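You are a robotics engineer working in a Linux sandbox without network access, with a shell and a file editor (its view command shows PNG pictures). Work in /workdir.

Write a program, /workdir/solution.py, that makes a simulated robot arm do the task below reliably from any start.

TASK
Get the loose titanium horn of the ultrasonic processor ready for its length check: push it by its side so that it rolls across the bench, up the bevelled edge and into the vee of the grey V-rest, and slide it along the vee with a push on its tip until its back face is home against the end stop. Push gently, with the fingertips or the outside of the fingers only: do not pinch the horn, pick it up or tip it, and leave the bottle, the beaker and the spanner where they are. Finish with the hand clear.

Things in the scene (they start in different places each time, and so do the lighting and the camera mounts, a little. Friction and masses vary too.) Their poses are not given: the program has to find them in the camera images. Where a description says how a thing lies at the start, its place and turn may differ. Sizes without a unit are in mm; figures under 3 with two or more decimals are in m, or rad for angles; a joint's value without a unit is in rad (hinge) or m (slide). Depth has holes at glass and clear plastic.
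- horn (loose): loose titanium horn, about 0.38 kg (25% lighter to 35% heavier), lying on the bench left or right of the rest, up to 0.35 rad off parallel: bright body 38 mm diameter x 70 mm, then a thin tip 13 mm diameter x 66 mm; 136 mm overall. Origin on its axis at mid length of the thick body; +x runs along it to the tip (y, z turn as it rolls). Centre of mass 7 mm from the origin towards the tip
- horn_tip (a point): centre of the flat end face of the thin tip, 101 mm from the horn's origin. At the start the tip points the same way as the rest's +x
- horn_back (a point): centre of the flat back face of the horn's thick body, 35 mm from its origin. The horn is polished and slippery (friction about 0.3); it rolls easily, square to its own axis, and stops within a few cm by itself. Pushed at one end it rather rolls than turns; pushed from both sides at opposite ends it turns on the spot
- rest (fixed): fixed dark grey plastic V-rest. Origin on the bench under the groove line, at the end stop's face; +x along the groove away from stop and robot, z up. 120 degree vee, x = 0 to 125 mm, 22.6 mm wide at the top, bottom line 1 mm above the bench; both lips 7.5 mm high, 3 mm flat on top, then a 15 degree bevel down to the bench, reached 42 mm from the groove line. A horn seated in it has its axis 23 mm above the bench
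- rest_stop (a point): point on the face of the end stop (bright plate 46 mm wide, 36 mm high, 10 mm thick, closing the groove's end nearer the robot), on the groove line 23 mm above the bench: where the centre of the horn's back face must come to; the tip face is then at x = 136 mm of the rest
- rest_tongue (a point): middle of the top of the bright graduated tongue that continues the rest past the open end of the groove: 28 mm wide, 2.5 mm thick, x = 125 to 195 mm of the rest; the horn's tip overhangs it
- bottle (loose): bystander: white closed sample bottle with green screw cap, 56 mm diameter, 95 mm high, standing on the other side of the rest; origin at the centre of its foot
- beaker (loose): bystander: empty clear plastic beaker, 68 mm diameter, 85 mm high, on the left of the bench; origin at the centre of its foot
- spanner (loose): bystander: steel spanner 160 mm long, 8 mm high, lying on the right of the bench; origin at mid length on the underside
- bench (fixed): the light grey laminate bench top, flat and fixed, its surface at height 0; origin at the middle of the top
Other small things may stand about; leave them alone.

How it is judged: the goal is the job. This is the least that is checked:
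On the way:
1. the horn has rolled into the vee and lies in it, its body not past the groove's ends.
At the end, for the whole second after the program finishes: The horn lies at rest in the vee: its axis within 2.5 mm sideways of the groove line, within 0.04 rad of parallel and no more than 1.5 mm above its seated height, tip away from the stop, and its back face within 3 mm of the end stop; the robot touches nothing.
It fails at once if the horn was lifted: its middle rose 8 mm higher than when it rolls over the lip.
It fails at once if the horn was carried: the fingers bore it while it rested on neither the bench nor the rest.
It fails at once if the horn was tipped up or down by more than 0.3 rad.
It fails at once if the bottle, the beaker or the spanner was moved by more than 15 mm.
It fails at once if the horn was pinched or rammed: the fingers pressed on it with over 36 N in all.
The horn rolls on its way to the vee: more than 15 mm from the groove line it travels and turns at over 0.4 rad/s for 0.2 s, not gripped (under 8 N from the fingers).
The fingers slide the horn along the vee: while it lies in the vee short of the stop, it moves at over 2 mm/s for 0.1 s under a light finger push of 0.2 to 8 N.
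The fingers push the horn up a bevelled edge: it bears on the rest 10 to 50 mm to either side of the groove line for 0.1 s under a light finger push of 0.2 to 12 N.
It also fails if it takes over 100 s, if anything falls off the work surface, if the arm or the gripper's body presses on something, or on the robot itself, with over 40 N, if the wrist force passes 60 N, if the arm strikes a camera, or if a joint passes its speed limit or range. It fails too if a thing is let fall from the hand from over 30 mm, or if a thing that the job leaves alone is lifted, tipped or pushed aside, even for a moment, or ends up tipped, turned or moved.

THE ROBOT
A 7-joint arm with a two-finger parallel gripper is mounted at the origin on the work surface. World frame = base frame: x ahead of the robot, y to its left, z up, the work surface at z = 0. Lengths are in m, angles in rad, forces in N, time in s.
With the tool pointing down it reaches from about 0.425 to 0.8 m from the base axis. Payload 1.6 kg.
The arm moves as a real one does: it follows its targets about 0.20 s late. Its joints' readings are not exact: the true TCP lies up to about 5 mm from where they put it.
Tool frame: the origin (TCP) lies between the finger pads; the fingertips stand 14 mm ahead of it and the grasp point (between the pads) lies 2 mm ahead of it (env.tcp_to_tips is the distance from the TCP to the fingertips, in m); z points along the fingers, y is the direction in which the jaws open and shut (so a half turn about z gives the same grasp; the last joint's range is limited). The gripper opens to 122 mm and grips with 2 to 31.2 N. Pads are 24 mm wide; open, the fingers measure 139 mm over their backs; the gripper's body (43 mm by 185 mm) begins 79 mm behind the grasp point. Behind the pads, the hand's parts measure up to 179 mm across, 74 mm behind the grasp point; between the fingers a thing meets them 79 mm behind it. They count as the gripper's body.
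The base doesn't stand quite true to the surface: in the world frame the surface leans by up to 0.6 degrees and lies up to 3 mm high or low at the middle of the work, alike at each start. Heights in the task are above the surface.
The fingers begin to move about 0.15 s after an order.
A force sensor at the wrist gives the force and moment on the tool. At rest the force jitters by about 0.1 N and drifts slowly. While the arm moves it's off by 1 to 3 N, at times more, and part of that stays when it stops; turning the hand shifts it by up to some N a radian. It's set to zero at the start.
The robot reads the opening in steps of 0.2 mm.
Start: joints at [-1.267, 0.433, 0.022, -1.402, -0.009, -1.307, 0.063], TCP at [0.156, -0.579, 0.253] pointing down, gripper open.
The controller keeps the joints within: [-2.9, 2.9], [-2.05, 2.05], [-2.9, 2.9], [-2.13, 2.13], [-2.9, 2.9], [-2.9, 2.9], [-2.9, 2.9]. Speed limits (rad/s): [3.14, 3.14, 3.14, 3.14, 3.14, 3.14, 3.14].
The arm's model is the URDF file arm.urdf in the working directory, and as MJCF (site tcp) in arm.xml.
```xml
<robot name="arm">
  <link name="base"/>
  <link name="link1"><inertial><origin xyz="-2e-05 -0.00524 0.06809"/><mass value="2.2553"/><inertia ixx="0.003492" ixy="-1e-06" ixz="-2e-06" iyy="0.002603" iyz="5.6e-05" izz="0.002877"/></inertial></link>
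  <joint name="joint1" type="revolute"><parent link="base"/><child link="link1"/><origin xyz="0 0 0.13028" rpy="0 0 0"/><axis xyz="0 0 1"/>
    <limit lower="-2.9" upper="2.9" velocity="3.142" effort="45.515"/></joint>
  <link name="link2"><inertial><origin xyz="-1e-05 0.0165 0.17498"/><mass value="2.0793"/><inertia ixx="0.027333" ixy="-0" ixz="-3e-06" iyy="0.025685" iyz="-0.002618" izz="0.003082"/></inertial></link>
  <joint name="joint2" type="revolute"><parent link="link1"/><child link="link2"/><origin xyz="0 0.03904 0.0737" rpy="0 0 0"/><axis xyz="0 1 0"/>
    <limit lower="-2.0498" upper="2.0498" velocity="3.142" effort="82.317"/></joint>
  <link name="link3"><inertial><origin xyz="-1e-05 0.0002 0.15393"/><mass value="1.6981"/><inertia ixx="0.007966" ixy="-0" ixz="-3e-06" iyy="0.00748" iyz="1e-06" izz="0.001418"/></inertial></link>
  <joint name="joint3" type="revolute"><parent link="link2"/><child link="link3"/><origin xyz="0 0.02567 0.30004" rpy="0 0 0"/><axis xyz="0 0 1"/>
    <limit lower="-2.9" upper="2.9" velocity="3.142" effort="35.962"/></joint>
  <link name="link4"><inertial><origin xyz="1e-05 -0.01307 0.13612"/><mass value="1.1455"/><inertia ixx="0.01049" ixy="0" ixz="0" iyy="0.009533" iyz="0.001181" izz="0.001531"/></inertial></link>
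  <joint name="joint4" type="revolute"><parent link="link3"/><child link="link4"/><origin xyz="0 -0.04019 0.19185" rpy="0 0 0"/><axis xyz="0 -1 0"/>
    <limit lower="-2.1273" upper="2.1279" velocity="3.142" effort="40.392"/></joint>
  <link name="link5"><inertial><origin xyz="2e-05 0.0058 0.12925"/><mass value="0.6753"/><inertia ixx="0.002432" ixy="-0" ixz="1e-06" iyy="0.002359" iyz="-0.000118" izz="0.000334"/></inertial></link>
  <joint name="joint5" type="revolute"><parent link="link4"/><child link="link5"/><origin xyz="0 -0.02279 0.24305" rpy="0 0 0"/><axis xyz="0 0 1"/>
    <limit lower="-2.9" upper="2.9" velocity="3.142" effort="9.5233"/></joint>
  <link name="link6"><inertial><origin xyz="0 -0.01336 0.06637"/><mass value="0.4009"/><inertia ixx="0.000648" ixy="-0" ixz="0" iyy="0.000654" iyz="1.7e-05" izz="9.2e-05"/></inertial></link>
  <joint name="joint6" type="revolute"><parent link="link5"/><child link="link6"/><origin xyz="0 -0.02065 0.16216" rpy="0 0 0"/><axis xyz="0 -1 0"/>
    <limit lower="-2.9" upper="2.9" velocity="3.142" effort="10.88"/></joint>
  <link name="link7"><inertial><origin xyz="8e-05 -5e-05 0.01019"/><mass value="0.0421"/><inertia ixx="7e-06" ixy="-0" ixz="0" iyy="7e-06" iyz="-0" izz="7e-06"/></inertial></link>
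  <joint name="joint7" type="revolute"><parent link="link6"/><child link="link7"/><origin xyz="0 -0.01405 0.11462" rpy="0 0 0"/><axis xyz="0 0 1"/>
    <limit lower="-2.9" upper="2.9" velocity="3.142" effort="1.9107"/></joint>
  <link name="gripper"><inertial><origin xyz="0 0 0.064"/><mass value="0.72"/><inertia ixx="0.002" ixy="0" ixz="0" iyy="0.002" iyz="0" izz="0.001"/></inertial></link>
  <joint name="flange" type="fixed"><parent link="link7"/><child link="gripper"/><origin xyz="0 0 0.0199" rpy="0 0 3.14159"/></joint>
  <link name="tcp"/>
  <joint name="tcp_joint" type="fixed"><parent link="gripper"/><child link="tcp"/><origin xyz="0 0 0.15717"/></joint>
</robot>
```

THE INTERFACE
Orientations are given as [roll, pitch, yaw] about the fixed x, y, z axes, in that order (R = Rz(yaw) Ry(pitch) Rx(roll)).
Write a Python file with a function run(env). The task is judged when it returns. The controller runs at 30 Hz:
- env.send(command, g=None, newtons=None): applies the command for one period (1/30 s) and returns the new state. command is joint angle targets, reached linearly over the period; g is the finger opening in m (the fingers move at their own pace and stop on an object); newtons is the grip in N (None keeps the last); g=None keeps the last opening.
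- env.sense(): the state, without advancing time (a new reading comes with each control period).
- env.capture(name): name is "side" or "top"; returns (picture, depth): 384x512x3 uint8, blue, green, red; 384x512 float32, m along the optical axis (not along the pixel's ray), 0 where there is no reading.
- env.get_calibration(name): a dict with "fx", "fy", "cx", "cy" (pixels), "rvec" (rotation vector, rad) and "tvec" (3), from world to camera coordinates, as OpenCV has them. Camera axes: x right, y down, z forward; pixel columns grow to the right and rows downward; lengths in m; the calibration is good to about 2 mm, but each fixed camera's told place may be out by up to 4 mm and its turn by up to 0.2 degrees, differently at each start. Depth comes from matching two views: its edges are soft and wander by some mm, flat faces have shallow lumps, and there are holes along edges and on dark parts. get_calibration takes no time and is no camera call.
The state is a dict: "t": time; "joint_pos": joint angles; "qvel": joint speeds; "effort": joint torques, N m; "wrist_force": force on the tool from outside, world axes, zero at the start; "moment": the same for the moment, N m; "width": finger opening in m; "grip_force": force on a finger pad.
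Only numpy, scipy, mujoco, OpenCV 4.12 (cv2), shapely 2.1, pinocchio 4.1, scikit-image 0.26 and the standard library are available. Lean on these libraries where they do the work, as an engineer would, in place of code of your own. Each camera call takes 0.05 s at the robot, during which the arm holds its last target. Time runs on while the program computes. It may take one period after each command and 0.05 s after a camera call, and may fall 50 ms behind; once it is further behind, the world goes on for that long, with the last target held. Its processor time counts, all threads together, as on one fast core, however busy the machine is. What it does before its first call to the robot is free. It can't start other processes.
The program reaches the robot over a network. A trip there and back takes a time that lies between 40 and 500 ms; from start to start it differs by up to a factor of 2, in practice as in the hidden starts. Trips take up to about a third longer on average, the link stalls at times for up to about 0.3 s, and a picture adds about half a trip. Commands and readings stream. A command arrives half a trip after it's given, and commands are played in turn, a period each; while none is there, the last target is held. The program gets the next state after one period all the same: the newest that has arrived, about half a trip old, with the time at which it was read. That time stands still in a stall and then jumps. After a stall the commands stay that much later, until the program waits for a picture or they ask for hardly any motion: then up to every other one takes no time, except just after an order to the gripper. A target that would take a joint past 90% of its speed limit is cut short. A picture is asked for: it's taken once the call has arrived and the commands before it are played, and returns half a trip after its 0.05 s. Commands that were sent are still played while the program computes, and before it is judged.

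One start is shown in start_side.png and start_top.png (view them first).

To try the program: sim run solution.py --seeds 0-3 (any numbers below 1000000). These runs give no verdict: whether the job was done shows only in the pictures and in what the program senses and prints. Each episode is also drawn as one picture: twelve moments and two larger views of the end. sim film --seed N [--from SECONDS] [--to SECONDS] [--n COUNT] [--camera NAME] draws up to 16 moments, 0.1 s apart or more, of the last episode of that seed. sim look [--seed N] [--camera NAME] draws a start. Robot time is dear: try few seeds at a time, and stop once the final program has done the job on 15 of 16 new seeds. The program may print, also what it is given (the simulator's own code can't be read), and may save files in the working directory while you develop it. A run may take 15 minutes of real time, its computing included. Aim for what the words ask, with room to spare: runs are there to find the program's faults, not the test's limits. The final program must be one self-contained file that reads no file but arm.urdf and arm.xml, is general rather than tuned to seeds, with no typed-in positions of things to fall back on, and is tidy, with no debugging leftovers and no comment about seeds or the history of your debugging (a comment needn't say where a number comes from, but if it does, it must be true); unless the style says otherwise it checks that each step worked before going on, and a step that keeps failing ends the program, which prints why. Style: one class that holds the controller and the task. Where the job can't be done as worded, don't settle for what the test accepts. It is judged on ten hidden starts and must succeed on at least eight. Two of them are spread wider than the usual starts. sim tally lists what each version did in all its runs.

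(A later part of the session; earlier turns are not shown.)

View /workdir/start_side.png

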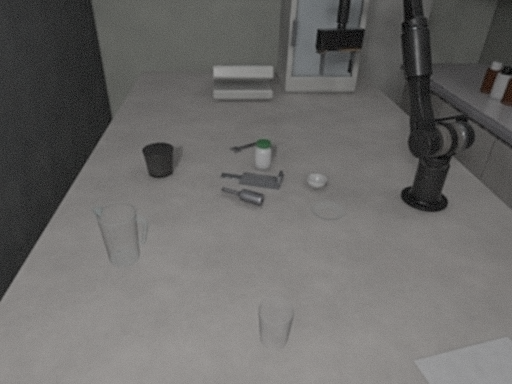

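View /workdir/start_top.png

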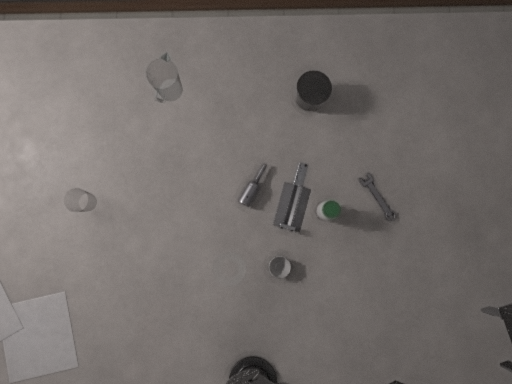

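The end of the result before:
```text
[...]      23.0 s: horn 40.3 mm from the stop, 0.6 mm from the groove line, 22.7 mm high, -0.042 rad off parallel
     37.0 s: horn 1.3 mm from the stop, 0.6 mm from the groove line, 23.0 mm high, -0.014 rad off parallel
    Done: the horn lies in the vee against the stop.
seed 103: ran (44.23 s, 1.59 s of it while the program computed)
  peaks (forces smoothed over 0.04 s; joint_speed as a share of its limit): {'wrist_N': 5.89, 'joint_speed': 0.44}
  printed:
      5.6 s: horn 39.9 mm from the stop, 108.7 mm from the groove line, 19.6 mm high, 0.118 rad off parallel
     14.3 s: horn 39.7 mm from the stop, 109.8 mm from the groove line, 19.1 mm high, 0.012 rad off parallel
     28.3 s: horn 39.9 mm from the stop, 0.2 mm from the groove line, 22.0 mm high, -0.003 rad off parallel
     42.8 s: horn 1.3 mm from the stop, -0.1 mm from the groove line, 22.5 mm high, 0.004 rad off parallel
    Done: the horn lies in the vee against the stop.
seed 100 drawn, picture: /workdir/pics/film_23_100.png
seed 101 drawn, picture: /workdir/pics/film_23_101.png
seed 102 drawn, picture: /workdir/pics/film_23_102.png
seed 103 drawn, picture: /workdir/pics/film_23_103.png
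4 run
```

```bash
cd /workdir; sim run solution.py --seeds 104-109 | grep -v drawn
```

View /workdir/pics/film_23_101.png

```text
seed 104: ran (45.48 s, 1.52 s of it while the program computed)
  peaks (forces smoothed over 0.04 s; joint_speed as a share of its limit): {'wrist_N': 5.79, 'joint_speed': 0.3}
  printed:
      5.5 s: horn 29.1 mm from the stop, 160.0 mm from the groove line, 18.3 mm high, -0.071 rad off parallel
     14.4 s: horn 30.2 mm from the stop, 163.4 mm from the groove line, 18.3 mm high, 0.007 rad off parallel
     30.6 s: horn 28.6 mm from the stop, 0.3 mm from the groove line, 21.6 mm high, -0.024 rad off parallel
     44.0 s: horn 0.5 mm from the stop, -0.5 mm from the groove line, 21.9 mm high, -0.007 rad off parallel
    Done: the horn lies in the vee against the stop.
seed 105: ran (35.15 s, 0.94 s of it while the program computed)
  peaks (forces smoothed over 0.04 s; joint_speed as a share of its limit): {'wrist_N': 6.03, 'joint_speed': 0.45}
  printed:
      4.4 s: horn 32.9 mm from the stop, -157.1 mm from the groove line, 18.8 mm high, 0.021 rad off parallel
     20.4 s: horn 31.1 mm from the stop, 0.6 mm from the groove line, 23.1 mm high, -0.015 rad off parallel
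     33.7 s: horn 1.2 mm from the stop, 0.8 mm from the groove line, 23.0 mm high, -0.023 rad off parallel
    Done: the horn lies in the vee against the stop.
seed 106: ran (43.76 s, 1.46 s of it while the program computed)
  peaks (forces smoothed over 0.04 s; joint_speed as a share of its limit): {'wrist_N': 5.93, 'joint_speed': 0.36}
  printed:
      4.6 s: horn 41.6 mm from the stop, 111.2 mm from the groove line, 18.2 mm high, -0.211 rad off parallel
     13.9 s: horn 42.5 mm from the stop, 112.7 mm from the groove line, 18.1 mm high, -0.005 rad off parallel
     28.1 s: horn 42.3 mm from the stop, 0.4 mm from the groove line, 21.5 mm high, 0.012 rad off parallel
     42.3 s: horn 0.2 mm from the stop, 0.4 mm from the groove line, 23.0 mm high, 0.019 rad off parallel
    Done: the horn lies in the vee against the stop.
seed 107: ran (43.02 s, 0.95 s of it while the program computed)
  peaks (forces smoothed over 0.04 s; joint_speed as a share of its limit): {'wrist_N': 6.76, 'joint_speed': 0.3}
  printed:
      5.0 s: horn 19.9 mm from the stop, -113.4 mm from the groove line, 19.0 mm high, 0.336 rad off parallel
     14.7 s: horn 21.4 mm from the stop, -115.8 mm from the groove line, 19.6 mm high, 0.001 rad off parallel
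     28.9 s: horn 21.3 mm from the stop, 0.9 mm from the groove line, 23.2 mm high, 0.002 rad off parallel
     41.6 s: horn 1.3 mm from the stop, 0.2 mm from the groove line, 23.2 mm high, 0.021 rad off parallel
    Done: the horn lies in the vee against the stop.
seed 108: ran (45.91 s, 1.11 s of it while the program computed)
  peaks (forces smoothed over 0.04 s; joint_speed as a share of its limit): {'wrist_N': 5.99, 'joint_speed': 0.31}
  printed:
      5.0 s: horn 28.0 mm from the stop, -130.9 mm from the groove line, 19.8 mm high, 0.280 rad off parallel
     14.7 s: horn 28.2 mm from the stop, -125.9 mm from the groove line, 19.8 mm high, -0.012 rad off parallel
     31.2 s: horn 26.9 mm from the stop, -0.4 mm from the groove line, 23.2 mm high, 0.003 rad off parallel
     44.4 s: horn 1.2 mm from the stop, -0.6 mm from the groove line, 23.6 mm high, -0.003 rad off parallel
    Done: the horn lies in the vee against the stop.
seed 109: ran (35.31 s, 0.95 s of it while the program computed)
  peaks (forces smoothed over 0.04 s; joint_speed as a share of its limit): {'wrist_N': 6.16, 'joint_speed': 0.43}
  printed:
      4.9 s: horn 32.0 mm from the stop, 115.2 mm from the groove line, 19.3 mm high, 0.039 rad off parallel
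     20.1 s: horn 32.7 mm from the stop, 0.4 mm from the groove line, 23.0 mm high, 0.029 rad off parallel
     33.8 s: horn 0.9 mm from the stop, -0.4 mm from the groove line, 22.8 mm high, 0.024 rad off parallel
    Done: the horn lies in the vee against the stop.
6 run
```

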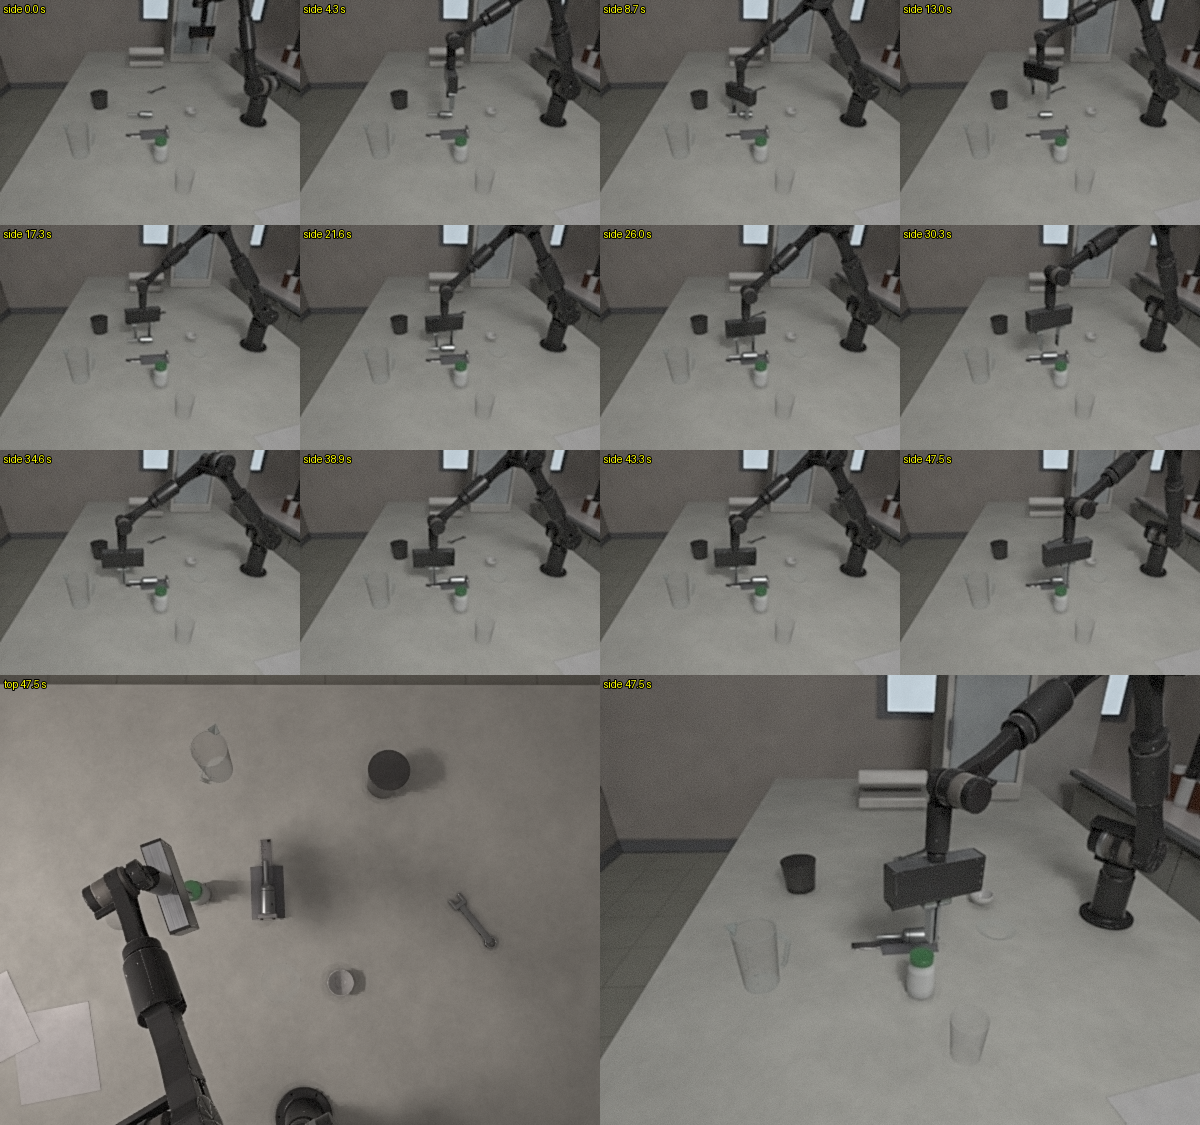

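```bash
cd /workdir; sim run solution.py --seeds 110-115 | grep -v drawn; cat > mon.py <<'E'
import cv2,glob,numpy as np
A=[];B=[]
for s in range(100,116):
    im=cv2.imread(glob.glob(f'pics/film_*_{s}.png')[0])
    a=cv2.resize(np.clip(im[675+140:675+300,230:390]*1.4,0,255).astype('u1'),None,fx=3,fy=3,interpolation=cv2.INTER_CUBIC);cv2.putText(a,str(s),(5,20),0,.7,(0,0,255),2);A.append(a)
    f,l=im[:225,:300],im[450:675,900:];d=f.copy();d[...,2]=l[...,1];d[...,0]=f[...,1]
    B.append(cv2.resize(np.clip(d[65:215,55:235]*1.4,0,255).astype('u1'),None,fx=2.6,fy=2.6,interpolation=cv2.INTER_CUBIC))
for n,X in (('a',A),('b',B)):cv2.imwrite(n+'.png',np.vstack([np.hstack(X[i:i+4]) for i in range(0,16,4)]))
E
python3 mon.py; sim tally
```

View /workdir/a.png

View /workdir/b.png

```text
seed 110: ran (45.02 s, 1.45 s of it while the program computed)
  peaks (forces smoothed over 0.04 s; joint_speed as a share of its limit): {'wrist_N': 6.39, 'joint_speed': 0.45}
  printed:
      4.9 s: horn 23.5 mm from the stop, 169.9 mm from the groove line, 20.1 mm high, 0.142 rad off parallel
     14.5 s: horn 23.1 mm from the stop, 173.4 mm from the groove line, 20.1 mm high, -0.001 rad off parallel
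     31.0 s: horn 26.0 mm from the stop, -0.8 mm from the groove line, 22.8 mm high, 0.021 rad off parallel
     43.6 s: horn 0.7 mm from the stop, -0.4 mm from the groove line, 23.0 mm high, 0.015 rad off parallel
    Done: the horn lies in the vee against the stop.
seed 111: ran (44.78 s, 1.11 s of it while the program computed)
  peaks (forces smoothed over 0.04 s; joint_speed as a share of its limit): {'wrist_N': 6.37, 'joint_speed': 0.46}
  printed:
      4.5 s: horn 38.6 mm from the stop, 107.8 mm from the groove line, 18.9 mm high, 0.321 rad off parallel
     14.3 s: horn 38.0 mm from the stop, 109.5 mm from the groove line, 19.3 mm high, 0.035 rad off parallel
     28.2 s: horn 38.5 mm from the stop, 0.6 mm from the groove line, 23.2 mm high, -0.062 rad off parallel
     43.4 s: horn -0.1 mm from the stop, 0.5 mm from the groove line, 22.0 mm high, -0.018 rad off parallel
    Done: the horn lies in the vee against the stop.
seed 112: ran (43.54 s, 1.22 s of it while the program computed)
  peaks (forces smoothed over 0.04 s; joint_speed as a share of its limit): {'wrist_N': 6.63, 'joint_speed': 0.29}
  printed:
      5.0 s: horn 17.9 mm from the stop, 139.5 mm from the groove line, 17.5 mm high, -0.181 rad off parallel
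     14.2 s: horn 17.5 mm from the stop, 141.4 mm from the groove line, 17.2 mm high, -0.006 rad off parallel
     29.2 s: horn 18.0 mm from the stop, 1.0 mm from the groove line, 22.8 mm high, -0.010 rad off parallel
     42.1 s: horn 0.2 mm from the stop, 1.0 mm from the groove line, 23.6 mm high, -0.018 rad off parallel
    Done: the horn lies in the vee against the stop.
seed 113: ran (44.13 s, 1.3 s of it while the program computed)
  peaks (forces smoothed over 0.04 s; joint_speed as a share of its limit): {'wrist_N': 6.18, 'joint_speed': 0.44}
  printed:
      5.3 s: horn 15.9 mm from the stop, -125.3 mm from the groove line, 18.7 mm high, -0.257 rad off parallel
     15.1 s: horn 16.1 mm from the stop, -122.5 mm from the groove line, 19.0 mm high, -0.017 rad off parallel
     29.9 s: horn 16.9 mm from the stop, -1.3 mm from the groove line, 21.9 mm high, 0.008 rad off parallel
     42.7 s: horn 1.1 mm from the stop, -1.5 mm from the groove line, 22.4 mm high, 0.008 rad off parallel
    Done: the horn lies in the vee against the stop.
seed 114: ran (37.32 s, 0.94 s of it while the program computed)
  peaks (forces smoothed over 0.04 s; joint_speed as a share of its limit): {'wrist_N': 6.05, 'joint_speed': 0.48}
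  printed:
      4.6 s: horn 31.8 mm from the stop, 152.0 mm from the groove line, 18.6 mm high, 0.014 rad off parallel
     21.0 s: horn 33.3 mm from the stop, -0.1 mm from the groove line, 22.5 mm high, 0.019 rad off parallel
     35.9 s: horn 1.0 mm from the stop, 0.2 mm from the groove line, 22.2 mm high, -0.006 rad off parallel
    Done: the horn lies in the vee against the stop.
seed 115: ran (44.42 s, 0.88 s of it while the program computed)
  peaks (forces smoothed over 0.04 s; joint_speed as a share of its limit): {'wrist_N': 6.29, 'joint_speed': 0.44}
  printed:
      4.6 s: horn 22.5 mm from the stop, -145.3 mm from the groove line, 18.6 mm high, -0.081 rad off parallel
     14.6 s: horn 23.1 mm from the stop, -145.4 mm from the groove line, 17.8 mm high, -0.014 rad off parallel
     30.2 s: horn 23.2 mm from the stop, -0.6 mm from the groove line, 22.6 mm high, 0.002 rad off parallel
     43.0 s: horn 0.9 mm from the stop, -0.7 mm from the groove line, 22.6 mm high, 0.005 rad off parallel
    Done: the horn lies in the vee against the stop.
6 run
version 1, cap.py: 6 runs, on seeds 0-5; peak wrist force 0 N, highest fall 0 mm, largest shift of a thing to be left alone 0 mm
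version 2, ex1.py: 1 runs, on seeds 1; peak wrist force 11 N, highest fall 0 mm, largest shift of a thing to be left alone 0 mm
version 3, dbg.py: 3 runs, on seeds 0-2; peak wrist force 9 N, highest fall 0 mm, largest shift of a thing to be left alone 0 mm
version 4, dbg.py: 2 runs, on seeds 0,2; peak wrist force 9 N, highest fall 0 mm, largest shift of a thing to be left alone 0 mm
version 5, dbg.py: 2 runs, on seeds 0,2; peak wrist force 6 N, highest fall 0 mm, largest shift of a thing to be left alone 0 mm
version 6, dbg.py: 2 runs, on seeds 0,2; peak wrist force 7 N, highest fall 0 mm, largest shift of a thing to be left alone 0 mm
version 7, dbg.py: 3 runs, on seeds 3-5; peak wrist force 7 N, highest fall 0 mm, largest shift of a thing to be left alone 0 mm
version 8, solution.py as it stands: 16 runs, on seeds 100-115; peak wrist force 7 N, highest fall 0 mm, largest shift of a thing to be left alone 0 mm
```

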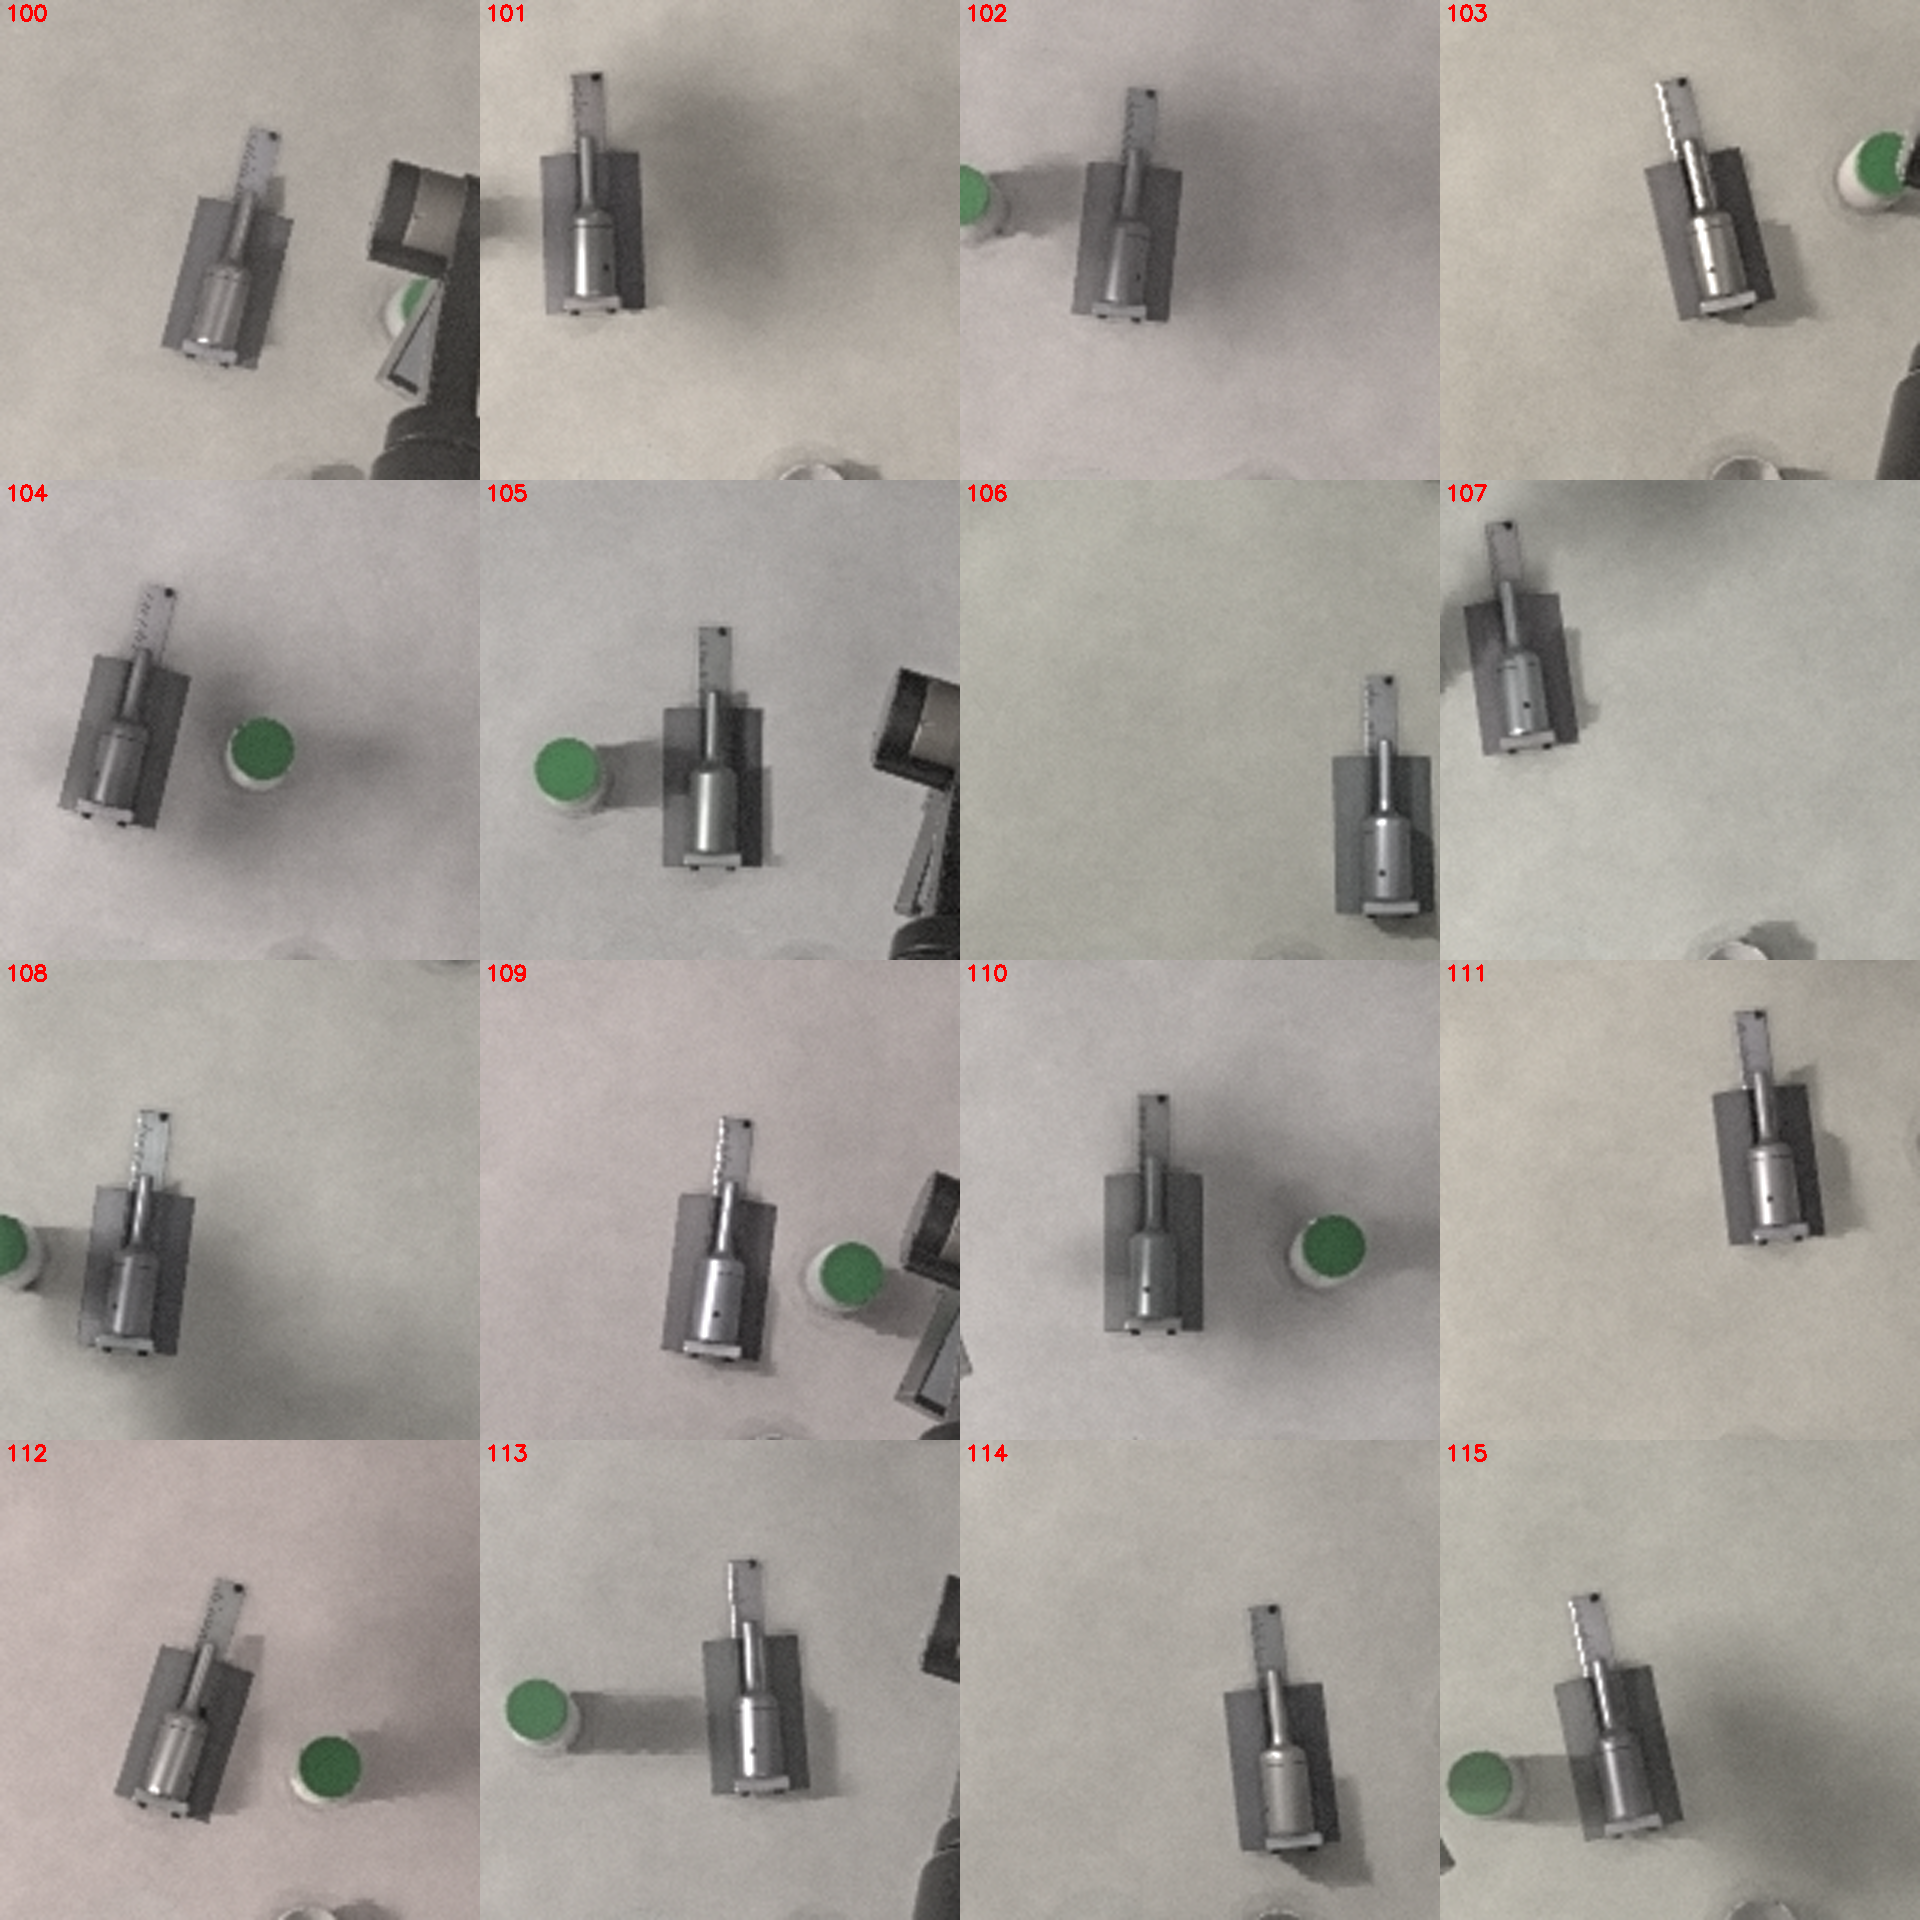

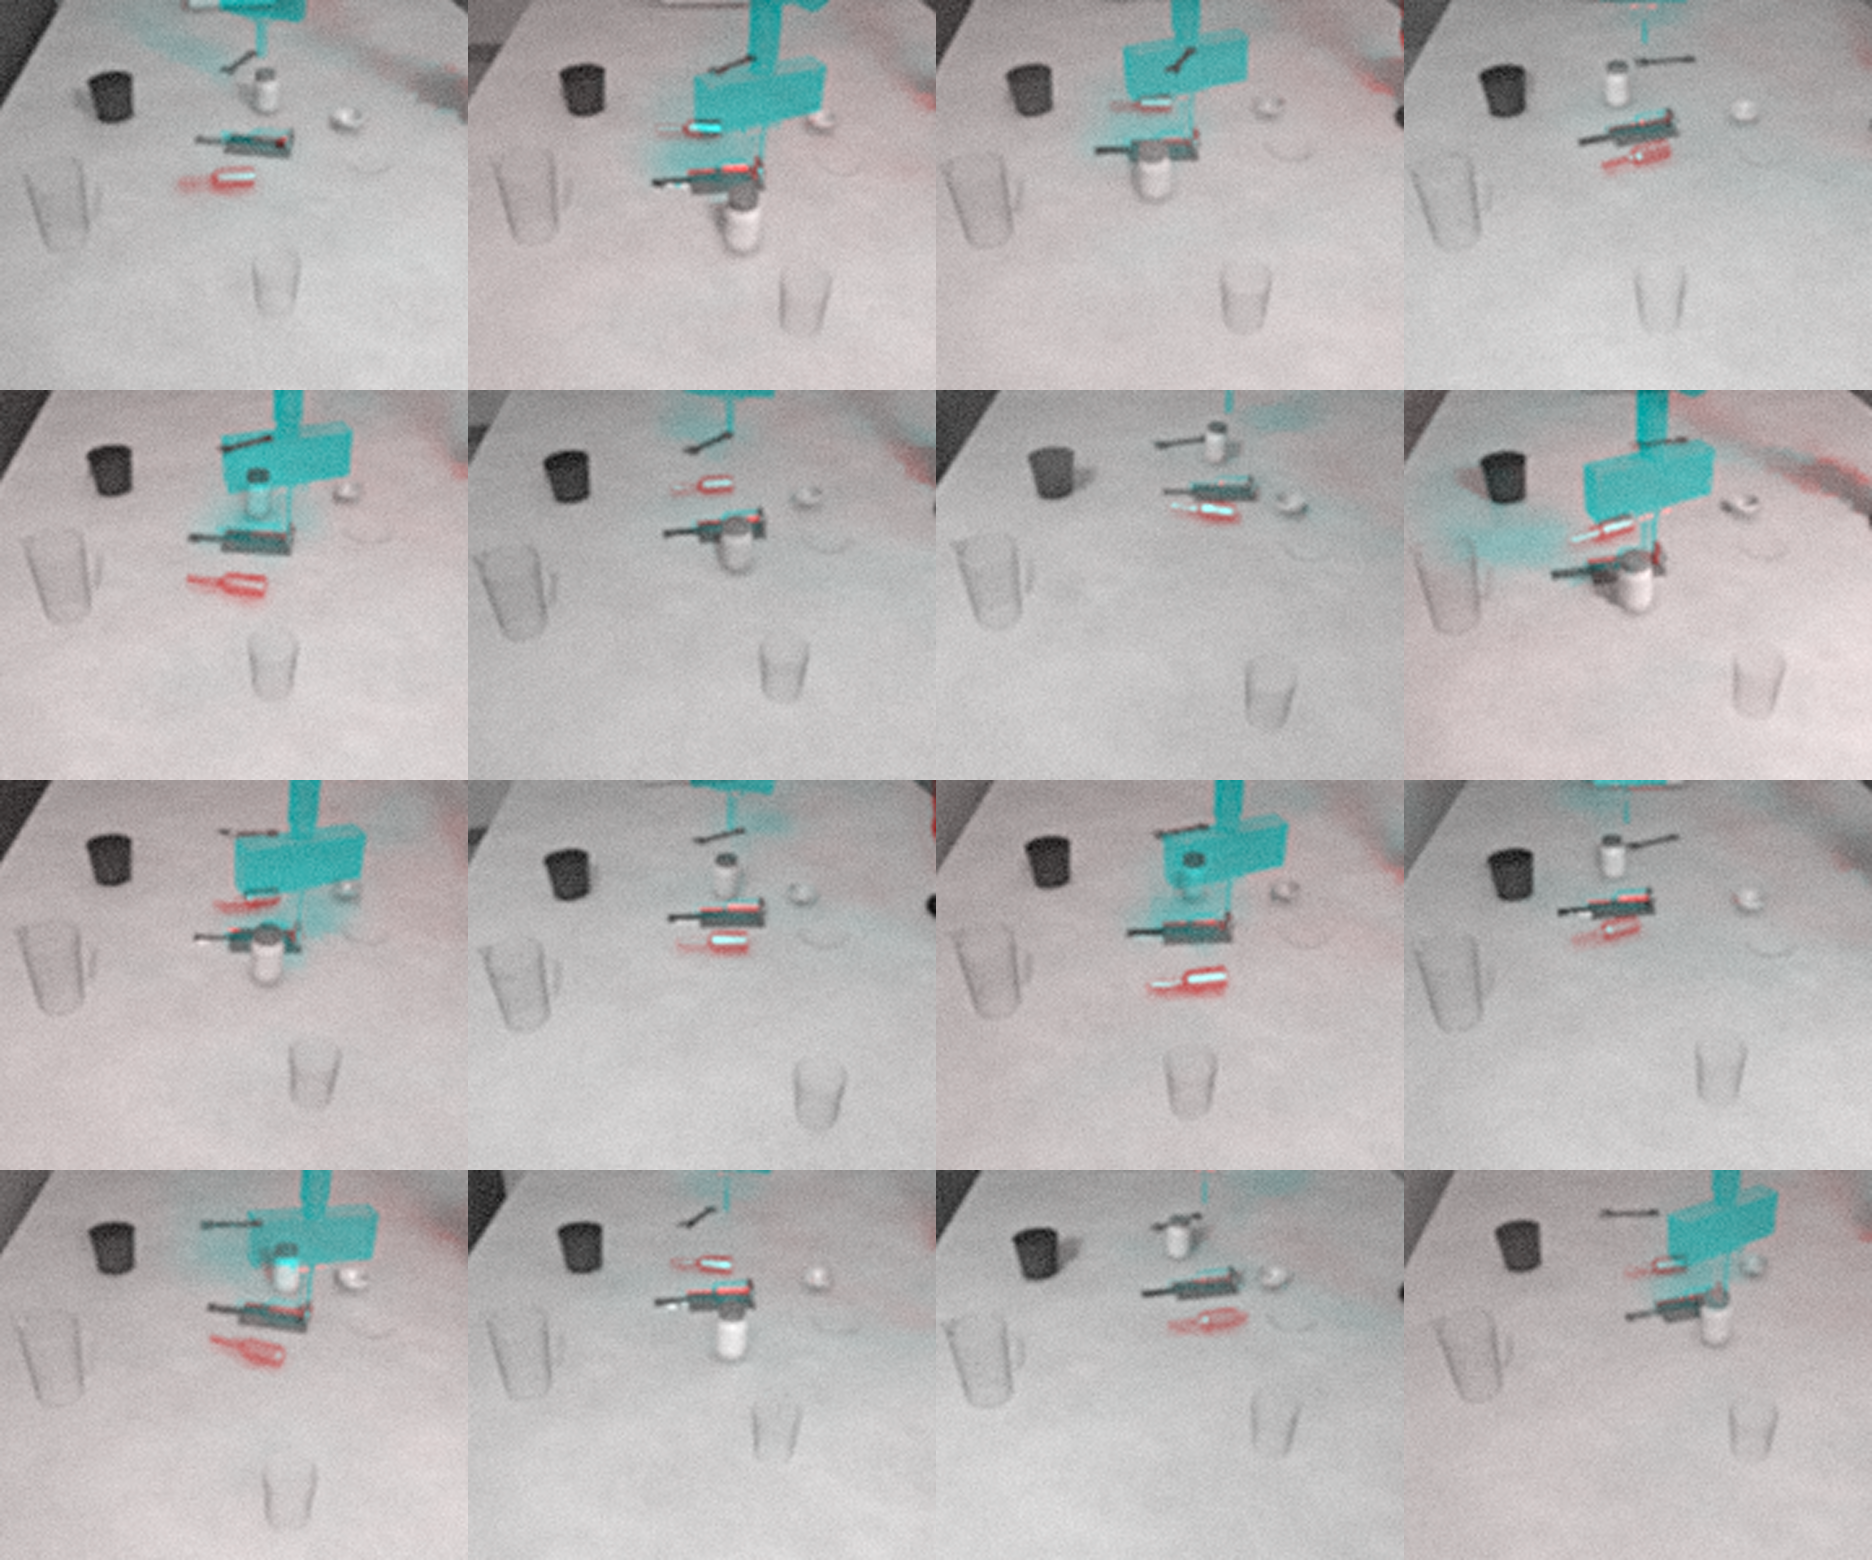

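```bash
cd /workdir; rm -rf data __pycache__ cap.py viz.py ex1.py v2.py v3.py p.py dev.py dbg.py touch.py off.py pl.py dot.py back.py ts.py var.py stress.py mon.py a.png b.png c.png side.png top.png; ls; sim tally | tail -1
```

```text
arm.urdf
arm.xml
pics
solution.py
start_side.png
start_top.png
version 8, solution.py as it stands: 16 runs, on seeds 100-115; peak wrist force 7 N, highest fall 0 mm, largest shift of a thing to be left alone 0 mm
```

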